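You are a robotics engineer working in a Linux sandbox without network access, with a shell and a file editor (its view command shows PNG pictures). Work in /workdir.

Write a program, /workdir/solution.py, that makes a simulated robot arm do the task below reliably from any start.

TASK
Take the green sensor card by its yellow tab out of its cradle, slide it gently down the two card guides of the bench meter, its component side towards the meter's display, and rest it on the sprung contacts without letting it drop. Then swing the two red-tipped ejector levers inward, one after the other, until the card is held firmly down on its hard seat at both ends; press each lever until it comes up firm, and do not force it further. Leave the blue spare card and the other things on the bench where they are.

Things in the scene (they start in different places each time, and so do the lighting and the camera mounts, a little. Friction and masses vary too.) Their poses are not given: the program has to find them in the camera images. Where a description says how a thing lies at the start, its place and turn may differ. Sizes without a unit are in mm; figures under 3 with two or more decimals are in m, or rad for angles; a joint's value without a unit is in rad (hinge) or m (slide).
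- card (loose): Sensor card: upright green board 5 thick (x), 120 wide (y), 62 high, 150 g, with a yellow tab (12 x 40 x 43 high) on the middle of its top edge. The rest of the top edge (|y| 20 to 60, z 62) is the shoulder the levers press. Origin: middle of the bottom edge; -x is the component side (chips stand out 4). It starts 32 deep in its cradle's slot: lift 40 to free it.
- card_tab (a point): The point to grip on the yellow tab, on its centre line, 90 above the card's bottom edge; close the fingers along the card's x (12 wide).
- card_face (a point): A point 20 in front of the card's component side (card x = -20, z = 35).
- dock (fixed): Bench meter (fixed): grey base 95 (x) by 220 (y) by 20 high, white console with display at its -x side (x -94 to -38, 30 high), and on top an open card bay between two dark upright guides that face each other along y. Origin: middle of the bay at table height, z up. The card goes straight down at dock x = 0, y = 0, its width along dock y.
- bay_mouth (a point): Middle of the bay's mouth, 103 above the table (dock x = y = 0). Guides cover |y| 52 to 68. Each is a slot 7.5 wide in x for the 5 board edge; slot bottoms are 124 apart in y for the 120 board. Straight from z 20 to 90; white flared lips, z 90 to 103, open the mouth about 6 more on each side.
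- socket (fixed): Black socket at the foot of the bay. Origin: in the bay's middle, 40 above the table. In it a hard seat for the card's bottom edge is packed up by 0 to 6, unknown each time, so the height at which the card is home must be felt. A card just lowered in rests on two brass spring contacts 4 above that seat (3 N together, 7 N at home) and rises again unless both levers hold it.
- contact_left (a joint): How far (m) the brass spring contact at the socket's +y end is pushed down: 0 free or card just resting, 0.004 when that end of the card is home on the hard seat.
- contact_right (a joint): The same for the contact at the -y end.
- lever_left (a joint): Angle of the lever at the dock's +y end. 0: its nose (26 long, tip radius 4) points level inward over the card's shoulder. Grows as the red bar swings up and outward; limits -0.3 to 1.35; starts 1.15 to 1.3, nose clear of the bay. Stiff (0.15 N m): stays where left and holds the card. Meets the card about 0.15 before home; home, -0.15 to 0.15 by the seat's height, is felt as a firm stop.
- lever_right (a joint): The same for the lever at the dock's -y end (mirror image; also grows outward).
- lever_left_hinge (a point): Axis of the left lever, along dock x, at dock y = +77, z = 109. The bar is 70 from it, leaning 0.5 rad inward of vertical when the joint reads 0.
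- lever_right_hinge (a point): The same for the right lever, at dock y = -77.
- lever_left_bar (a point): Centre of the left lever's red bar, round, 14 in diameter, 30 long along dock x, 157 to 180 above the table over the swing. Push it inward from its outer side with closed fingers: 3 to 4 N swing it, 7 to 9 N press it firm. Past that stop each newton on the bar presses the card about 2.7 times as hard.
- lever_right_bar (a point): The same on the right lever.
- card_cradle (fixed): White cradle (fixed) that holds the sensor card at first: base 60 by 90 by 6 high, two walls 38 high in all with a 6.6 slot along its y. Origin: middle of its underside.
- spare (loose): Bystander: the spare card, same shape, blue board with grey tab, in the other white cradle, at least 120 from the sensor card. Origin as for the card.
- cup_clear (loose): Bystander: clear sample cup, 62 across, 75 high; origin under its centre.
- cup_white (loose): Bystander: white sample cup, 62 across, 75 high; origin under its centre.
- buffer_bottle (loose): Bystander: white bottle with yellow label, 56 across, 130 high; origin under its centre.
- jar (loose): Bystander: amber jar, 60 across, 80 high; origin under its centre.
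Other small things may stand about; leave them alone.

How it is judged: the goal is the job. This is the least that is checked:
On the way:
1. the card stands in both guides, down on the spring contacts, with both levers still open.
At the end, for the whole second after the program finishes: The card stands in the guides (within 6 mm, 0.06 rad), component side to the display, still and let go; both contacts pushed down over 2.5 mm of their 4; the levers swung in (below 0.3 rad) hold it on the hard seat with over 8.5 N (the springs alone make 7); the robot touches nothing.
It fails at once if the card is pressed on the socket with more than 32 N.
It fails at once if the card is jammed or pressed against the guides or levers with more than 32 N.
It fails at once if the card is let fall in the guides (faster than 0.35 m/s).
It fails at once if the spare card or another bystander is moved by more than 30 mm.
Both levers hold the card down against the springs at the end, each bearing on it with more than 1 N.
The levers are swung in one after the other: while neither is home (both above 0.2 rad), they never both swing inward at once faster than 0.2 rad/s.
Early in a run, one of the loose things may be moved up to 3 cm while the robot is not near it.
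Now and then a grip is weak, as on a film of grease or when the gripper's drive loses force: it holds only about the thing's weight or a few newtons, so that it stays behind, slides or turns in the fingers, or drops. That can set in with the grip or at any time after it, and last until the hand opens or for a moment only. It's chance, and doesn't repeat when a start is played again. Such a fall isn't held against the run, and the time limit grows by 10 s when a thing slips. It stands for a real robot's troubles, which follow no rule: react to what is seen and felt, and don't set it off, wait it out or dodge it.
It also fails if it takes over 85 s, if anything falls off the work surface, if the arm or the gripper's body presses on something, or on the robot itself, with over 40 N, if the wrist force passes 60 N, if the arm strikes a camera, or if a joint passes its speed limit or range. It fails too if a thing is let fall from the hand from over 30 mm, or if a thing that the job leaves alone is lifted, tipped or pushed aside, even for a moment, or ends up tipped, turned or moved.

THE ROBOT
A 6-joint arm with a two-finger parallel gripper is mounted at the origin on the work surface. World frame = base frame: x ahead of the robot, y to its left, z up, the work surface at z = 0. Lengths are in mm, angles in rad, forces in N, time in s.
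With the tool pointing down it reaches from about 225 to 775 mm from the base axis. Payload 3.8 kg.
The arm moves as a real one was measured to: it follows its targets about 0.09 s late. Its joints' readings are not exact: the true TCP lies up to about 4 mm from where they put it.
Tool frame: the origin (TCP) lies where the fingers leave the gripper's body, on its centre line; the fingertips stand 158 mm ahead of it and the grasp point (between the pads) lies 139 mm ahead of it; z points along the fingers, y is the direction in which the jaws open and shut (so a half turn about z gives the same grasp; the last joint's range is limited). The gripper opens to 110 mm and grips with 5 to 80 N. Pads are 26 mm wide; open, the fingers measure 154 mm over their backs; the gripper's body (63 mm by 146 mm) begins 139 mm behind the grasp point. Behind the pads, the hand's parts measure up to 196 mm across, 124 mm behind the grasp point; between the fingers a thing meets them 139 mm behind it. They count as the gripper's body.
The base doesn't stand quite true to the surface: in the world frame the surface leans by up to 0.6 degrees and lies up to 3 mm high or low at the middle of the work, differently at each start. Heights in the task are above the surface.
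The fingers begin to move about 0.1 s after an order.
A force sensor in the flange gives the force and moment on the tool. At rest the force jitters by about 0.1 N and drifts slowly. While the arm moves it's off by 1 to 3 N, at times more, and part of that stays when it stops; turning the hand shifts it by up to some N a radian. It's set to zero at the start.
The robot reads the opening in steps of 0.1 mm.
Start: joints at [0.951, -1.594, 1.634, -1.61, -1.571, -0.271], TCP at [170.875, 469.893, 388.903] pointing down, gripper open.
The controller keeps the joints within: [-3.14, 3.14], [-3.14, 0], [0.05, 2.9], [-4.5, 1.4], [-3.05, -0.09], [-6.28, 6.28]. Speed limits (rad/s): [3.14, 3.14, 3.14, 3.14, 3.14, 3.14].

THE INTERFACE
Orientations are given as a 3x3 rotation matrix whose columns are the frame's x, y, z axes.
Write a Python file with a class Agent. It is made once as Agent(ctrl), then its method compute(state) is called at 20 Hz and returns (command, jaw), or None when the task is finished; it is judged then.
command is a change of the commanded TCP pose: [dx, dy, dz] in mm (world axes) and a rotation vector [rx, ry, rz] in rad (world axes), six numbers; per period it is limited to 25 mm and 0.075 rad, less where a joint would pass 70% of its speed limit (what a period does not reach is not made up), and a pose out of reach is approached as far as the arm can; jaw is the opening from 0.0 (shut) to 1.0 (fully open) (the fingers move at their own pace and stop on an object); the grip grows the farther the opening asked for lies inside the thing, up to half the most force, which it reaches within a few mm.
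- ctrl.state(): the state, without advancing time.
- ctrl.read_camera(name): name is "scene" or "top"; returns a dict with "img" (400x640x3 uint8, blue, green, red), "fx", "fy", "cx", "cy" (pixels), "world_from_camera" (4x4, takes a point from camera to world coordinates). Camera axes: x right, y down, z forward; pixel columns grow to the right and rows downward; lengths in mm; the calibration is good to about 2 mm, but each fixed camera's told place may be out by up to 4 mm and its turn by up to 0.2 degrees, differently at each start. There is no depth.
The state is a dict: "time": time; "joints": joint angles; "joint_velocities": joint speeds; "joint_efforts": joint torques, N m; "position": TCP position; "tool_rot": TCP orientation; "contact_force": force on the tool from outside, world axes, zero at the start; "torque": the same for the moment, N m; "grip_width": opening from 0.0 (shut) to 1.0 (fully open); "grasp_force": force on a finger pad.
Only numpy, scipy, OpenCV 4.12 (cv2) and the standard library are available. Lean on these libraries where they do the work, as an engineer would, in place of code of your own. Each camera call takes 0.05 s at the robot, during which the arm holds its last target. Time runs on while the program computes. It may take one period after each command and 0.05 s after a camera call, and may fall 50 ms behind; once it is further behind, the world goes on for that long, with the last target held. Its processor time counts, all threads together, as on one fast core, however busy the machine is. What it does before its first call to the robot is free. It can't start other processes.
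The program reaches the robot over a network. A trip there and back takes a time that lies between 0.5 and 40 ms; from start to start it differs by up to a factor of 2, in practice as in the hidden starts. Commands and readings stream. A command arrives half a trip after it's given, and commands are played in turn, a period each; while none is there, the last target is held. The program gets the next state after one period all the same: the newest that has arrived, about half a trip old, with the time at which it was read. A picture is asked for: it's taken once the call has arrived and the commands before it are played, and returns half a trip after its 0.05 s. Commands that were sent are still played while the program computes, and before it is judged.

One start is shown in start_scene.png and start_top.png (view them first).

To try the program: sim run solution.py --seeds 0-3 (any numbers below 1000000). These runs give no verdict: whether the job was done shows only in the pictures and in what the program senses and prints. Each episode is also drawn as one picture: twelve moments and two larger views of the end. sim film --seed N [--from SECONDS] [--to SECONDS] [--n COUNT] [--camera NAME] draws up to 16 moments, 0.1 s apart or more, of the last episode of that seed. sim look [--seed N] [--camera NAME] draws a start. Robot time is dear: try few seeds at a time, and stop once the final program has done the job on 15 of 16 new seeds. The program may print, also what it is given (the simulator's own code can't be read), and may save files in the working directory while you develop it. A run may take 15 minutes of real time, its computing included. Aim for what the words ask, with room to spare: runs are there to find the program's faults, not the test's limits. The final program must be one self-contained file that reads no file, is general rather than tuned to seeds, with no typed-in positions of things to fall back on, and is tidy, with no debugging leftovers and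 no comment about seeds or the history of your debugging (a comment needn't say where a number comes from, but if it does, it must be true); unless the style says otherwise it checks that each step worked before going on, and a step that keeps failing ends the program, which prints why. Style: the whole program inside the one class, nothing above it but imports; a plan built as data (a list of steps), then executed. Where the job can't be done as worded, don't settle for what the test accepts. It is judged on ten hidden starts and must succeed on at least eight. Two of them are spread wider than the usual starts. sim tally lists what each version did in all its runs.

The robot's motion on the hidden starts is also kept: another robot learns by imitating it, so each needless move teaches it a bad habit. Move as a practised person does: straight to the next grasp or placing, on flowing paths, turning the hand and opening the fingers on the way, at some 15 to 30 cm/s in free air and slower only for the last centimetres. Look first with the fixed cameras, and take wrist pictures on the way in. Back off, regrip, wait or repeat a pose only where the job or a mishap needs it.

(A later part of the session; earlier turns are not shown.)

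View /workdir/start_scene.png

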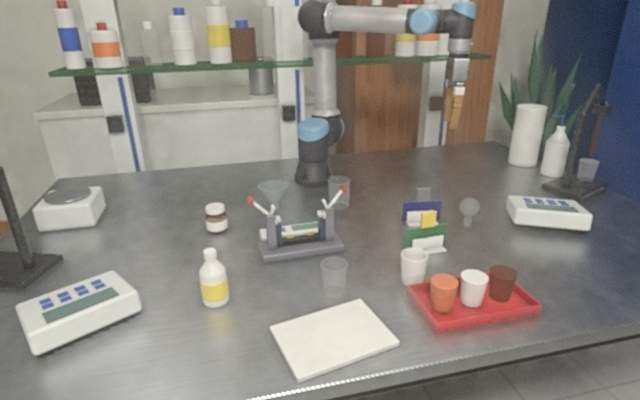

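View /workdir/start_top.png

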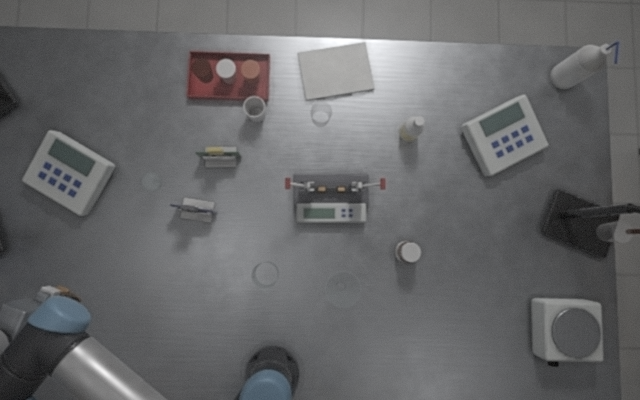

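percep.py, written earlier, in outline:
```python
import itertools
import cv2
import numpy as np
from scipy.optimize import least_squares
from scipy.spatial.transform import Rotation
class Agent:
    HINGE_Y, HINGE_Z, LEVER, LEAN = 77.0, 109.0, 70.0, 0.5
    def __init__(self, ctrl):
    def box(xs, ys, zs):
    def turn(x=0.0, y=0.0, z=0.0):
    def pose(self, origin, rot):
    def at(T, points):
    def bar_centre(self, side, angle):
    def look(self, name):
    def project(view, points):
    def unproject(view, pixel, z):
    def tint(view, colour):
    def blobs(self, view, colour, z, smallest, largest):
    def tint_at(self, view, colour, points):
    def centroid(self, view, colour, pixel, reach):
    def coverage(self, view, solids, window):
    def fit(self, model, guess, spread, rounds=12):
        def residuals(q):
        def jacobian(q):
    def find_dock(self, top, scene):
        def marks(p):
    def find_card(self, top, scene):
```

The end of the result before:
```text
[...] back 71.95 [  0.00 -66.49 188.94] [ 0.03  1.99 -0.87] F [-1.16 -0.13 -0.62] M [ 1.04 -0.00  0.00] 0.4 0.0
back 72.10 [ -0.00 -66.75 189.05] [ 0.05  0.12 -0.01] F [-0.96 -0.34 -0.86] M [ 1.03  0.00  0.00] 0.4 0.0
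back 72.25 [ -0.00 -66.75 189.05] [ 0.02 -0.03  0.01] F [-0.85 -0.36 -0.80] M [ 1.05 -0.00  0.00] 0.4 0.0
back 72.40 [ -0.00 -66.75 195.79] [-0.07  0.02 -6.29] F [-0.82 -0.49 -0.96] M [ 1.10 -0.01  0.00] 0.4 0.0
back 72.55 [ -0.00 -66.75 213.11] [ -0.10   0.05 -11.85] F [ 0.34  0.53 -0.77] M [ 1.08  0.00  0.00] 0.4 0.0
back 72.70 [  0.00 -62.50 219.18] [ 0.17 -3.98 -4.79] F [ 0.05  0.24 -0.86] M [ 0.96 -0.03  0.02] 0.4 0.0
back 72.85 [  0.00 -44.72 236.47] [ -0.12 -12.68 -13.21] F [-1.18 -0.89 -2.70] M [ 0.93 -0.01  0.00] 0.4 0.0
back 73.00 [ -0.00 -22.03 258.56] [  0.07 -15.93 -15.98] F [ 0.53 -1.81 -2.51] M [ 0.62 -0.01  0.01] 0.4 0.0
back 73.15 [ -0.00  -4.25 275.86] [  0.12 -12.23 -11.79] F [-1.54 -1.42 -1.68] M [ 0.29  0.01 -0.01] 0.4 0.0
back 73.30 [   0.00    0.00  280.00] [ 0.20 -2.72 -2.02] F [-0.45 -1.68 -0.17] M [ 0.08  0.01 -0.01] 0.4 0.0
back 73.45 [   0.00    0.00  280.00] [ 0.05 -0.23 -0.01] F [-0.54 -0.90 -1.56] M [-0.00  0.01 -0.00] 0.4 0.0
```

```bash
cd /workdir; cat > snaps.py <<'E'
import pickle,sys,numpy as np,cv2
from percep import Agent
np.set_printoptions(precision=3,suppress=True,linewidth=200)
log,pics,D,C,sh=pickle.load(open(sys.argv[1],'rb'))
ims=[]
for tag,st,s,t in pics:
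    class K:
        def read_camera(_,n): return s if n=='scene' else t
    a=Agent(K()); a.camera_shift=sh; v=a.look('scene')
    g=st['position']+139*st['tool_rot'][:,2]
    u=a.project(v,g-[0,0,15]); ims.append(cv2.resize(cv2.getRectSubPix(s['img'],(80,100),tuple(map(float,u))),None,fx=6,fy=6,interpolation=cv2.INTER_CUBIC))
    cv2.circle(ims[-1],tuple(((a.project(v,g)-u+[40,50])*6).astype(int)),3,(255,0,0),-1)
    if tag in('carry','hover','touch'):
        H=a.pose(g,st['tool_rot']@np.array([[0., -1, 0], [-1, 0, 0], [0, 0, -1]]))
        def m(p):
            T=H@a.pose([0,p[0],p[1]],a.turn(x=p[2]))@a.pose([0,0,-90],np.eye(3)); return [(v,[[a.at(T,a.BOARD[0])]])]
        print(tag,a.fit(m,[0,0,0],[10,10,.2]))
while len(ims)%4: ims.append(ims[-1]*0)
cv2.imwrite('data/z.png',np.vstack([np.hstack(ims[i:i+4]) for i in range(0,len(ims),4)]))
E
python3 snaps.py data/e00.pkl
```

View /workdir/data/z.png

```text
carry [0.908 1.055 0.004]
hover [ 1.222  1.212 -0.01 ]
touch [ 0.992  2.568 -0.004]
```

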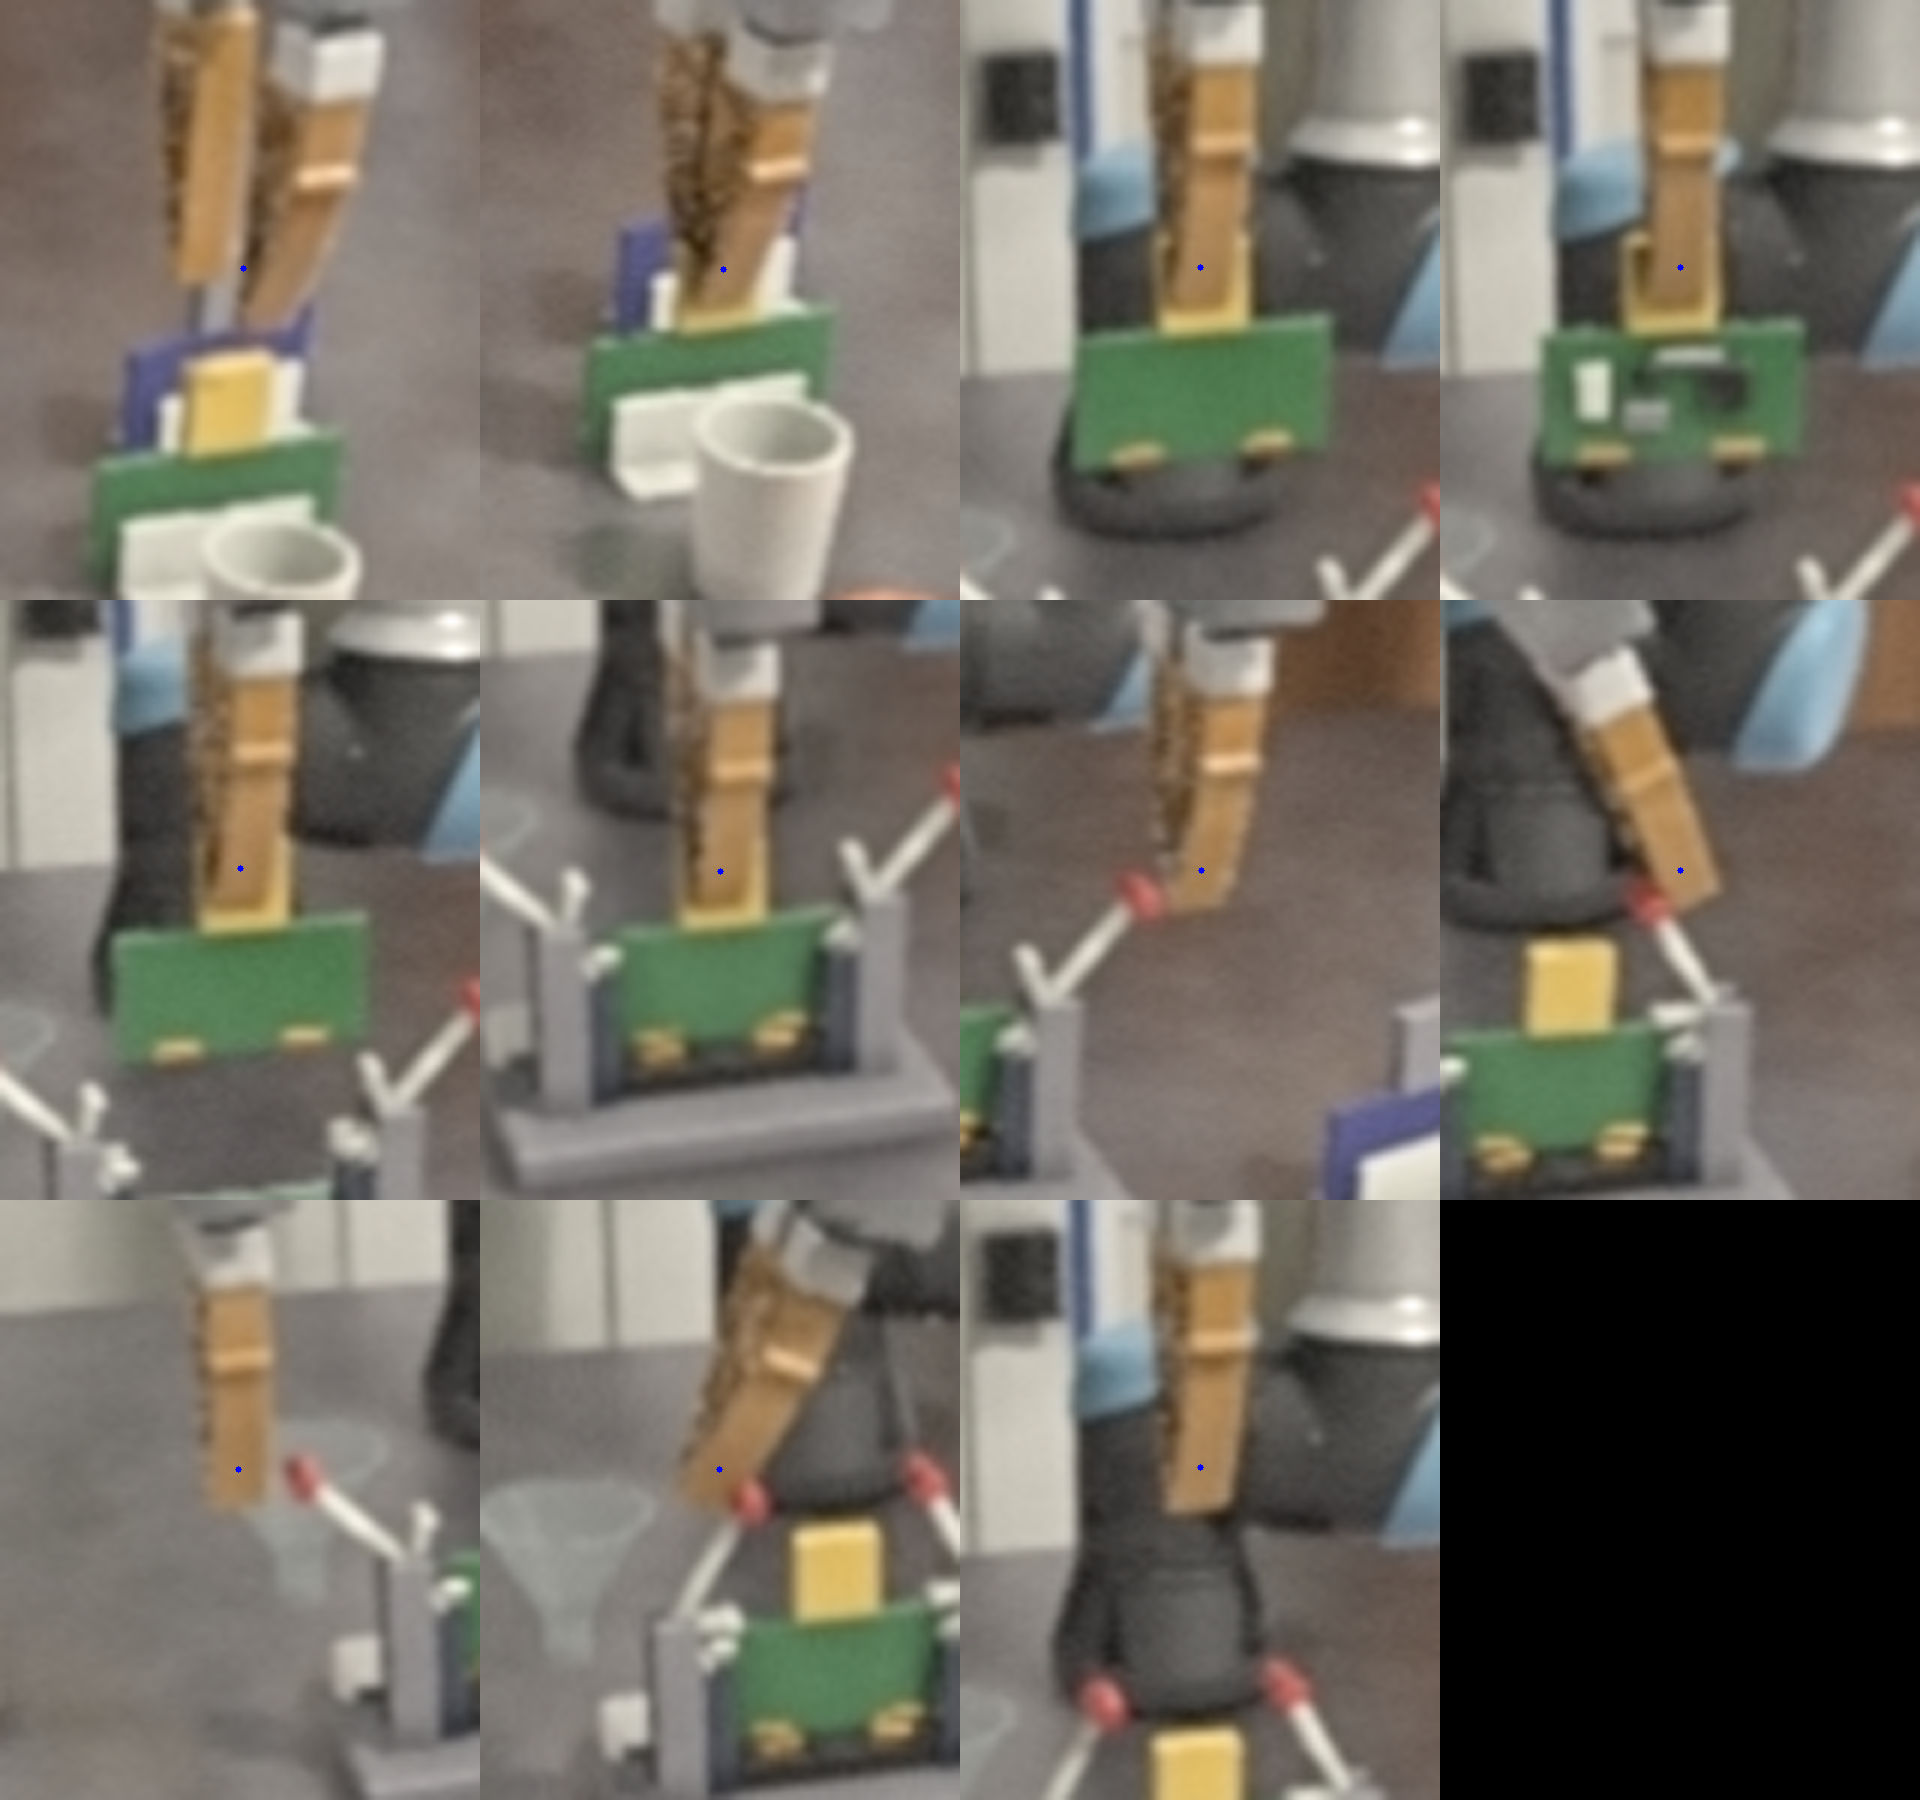

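```bash
cd /workdir; cat > rect.py <<'E'
import pickle,sys,numpy as np,cv2
from percep import Agent
np.set_printoptions(precision=2,suppress=True,linewidth=200)
class C:
    def __init__(s,k): s.d=pickle.load(open('data/g%02d.pkl'%k,'rb'))
    def read_camera(s,n): return s.d[n]
ims=[]
for k in range(24):
    a=Agent(C(k)); t=a.look('top'); s=a.look('scene'); D=a.find_dock(t,s)
    gz,gy=np.mgrid[180:0:-.5,-149.75:150:.5]
    uv=a.project(s,a.at(D,np.dstack([gy*0,gy,gz]))).astype(np.float32)
    im=cv2.remap(s['img'],uv[...,0],uv[...,1],cv2.INTER_CUBIC); im=im/np.median(im)*110
    cs=[]
    for y in (28,-28):
        u=a.centroid(s,'yellow',a.project(s,a.at(D,[0,y,a.pd[8]])),5); r=np.linalg.solve(s['P'][:,:3],[*u,1])@D[:3,:3]; e=(s['eye']-D[:3,3])@D[:3,:3]; cs.append((e-r*e[0]/r[0])[1:])
    print(k,np.mean(cs,0),a.pd[4:6],a.res[2:5,0])
    ims.append(im)
m=np.mean(ims,0)
def mark(im):
    im=np.clip(im,0,255).astype(np.uint8)
    for y in (-77,-62,-52,-28,0,28,52,62,77):
        for z in (109,103,90,43): cv2.circle(im,(int(300+2*y),int((180-z)*2)),1,(0,0,255),-1)
    return im
L=[mark(m)]+[mark(ims[i]) for i in (0,1,3,4,6,7,10,14,16,18,21)]
cv2.imwrite('data/z.png',np.vstack([np.hstack(L[i:i+3]) for i in range(0,12,3)]))
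E
python3 rect.py
```

View /workdir/data/z.png

```text
0 [ 1.32 43.82] [1.22 1.19] [-0.04  0.05 -0.07]
1 [ 0.19 41.47] [1.29 1.3 ] [-0.27 -0.01  0.07]
2 [-1.08 41.49] [1.19 1.28] [-0.6  -0.59  0.63]
3 [-0.39 42.27] [1.2  1.27] [-0.13  0.13  0.02]
4 [ 0.24 41.03] [1.18 1.28] [-0.09  0.1  -0.04]
5 [-1.14 43.04] [1.22 1.29] [-0.19 -0.04  0.09]
6 [ 1.82 43.25] [1.19 1.26] [ 0.53  0.08 -0.27]
7 [ 1.46 41.45] [1.23 1.28] [ 0.64  0.57 -0.65]
8 [-0.47 40.99] [1.2  1.21] [0.09 0.02 0.04]
9 [ 2.01 43.43] [1.25 1.21] [-0.26 -0.   -0.01]
10 [-1.23 41.08] [1.19 1.26] [ 0.05 -0.   -0.05]
11 [ 0.87 41.26] [1.19 1.24] [-0.09  0.12 -0.03]
12 [ 0.69 41.65] [1.24 1.28] [-0.14 -0.12  0.22]
13 [ 0.07 42.38] [1.16 1.24] [-0.03  0.12 -0.06]
14 [ 0.12 38.62] [1.18 1.28] [0.02 0.11 0.03]
15 [-0.06 43.33] [1.18 1.25] [-0.27 -0.06  0.17]
16 [ 1.49 38.55] [1.27 1.21] [-0.22 -0.19  0.14]
17 [-0.31 40.75] [1.2  1.21] [-0.56 -0.04  0.1 ]
18 [-0.1  39.49] [1.2  1.29] [-0.22  0.02  0.08]
19 [ 0.39 40.31] [1.21 1.24] [ 0.15  0.18 -0.22]
20 [ 1.25 40.25] [1.25 1.18] [ 0.34  0.26 -0.28]
21 [ 1.48 39.64] [1.31 1.21] [ 0.84  0.66 -0.79]
22 [ 0.04 43.25] [1.29 1.21] [ 0.34  0.35 -0.36]
23 [ 0.4  38.98] [1.27 1.19] [-0.24 -0.12  0.05]
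```

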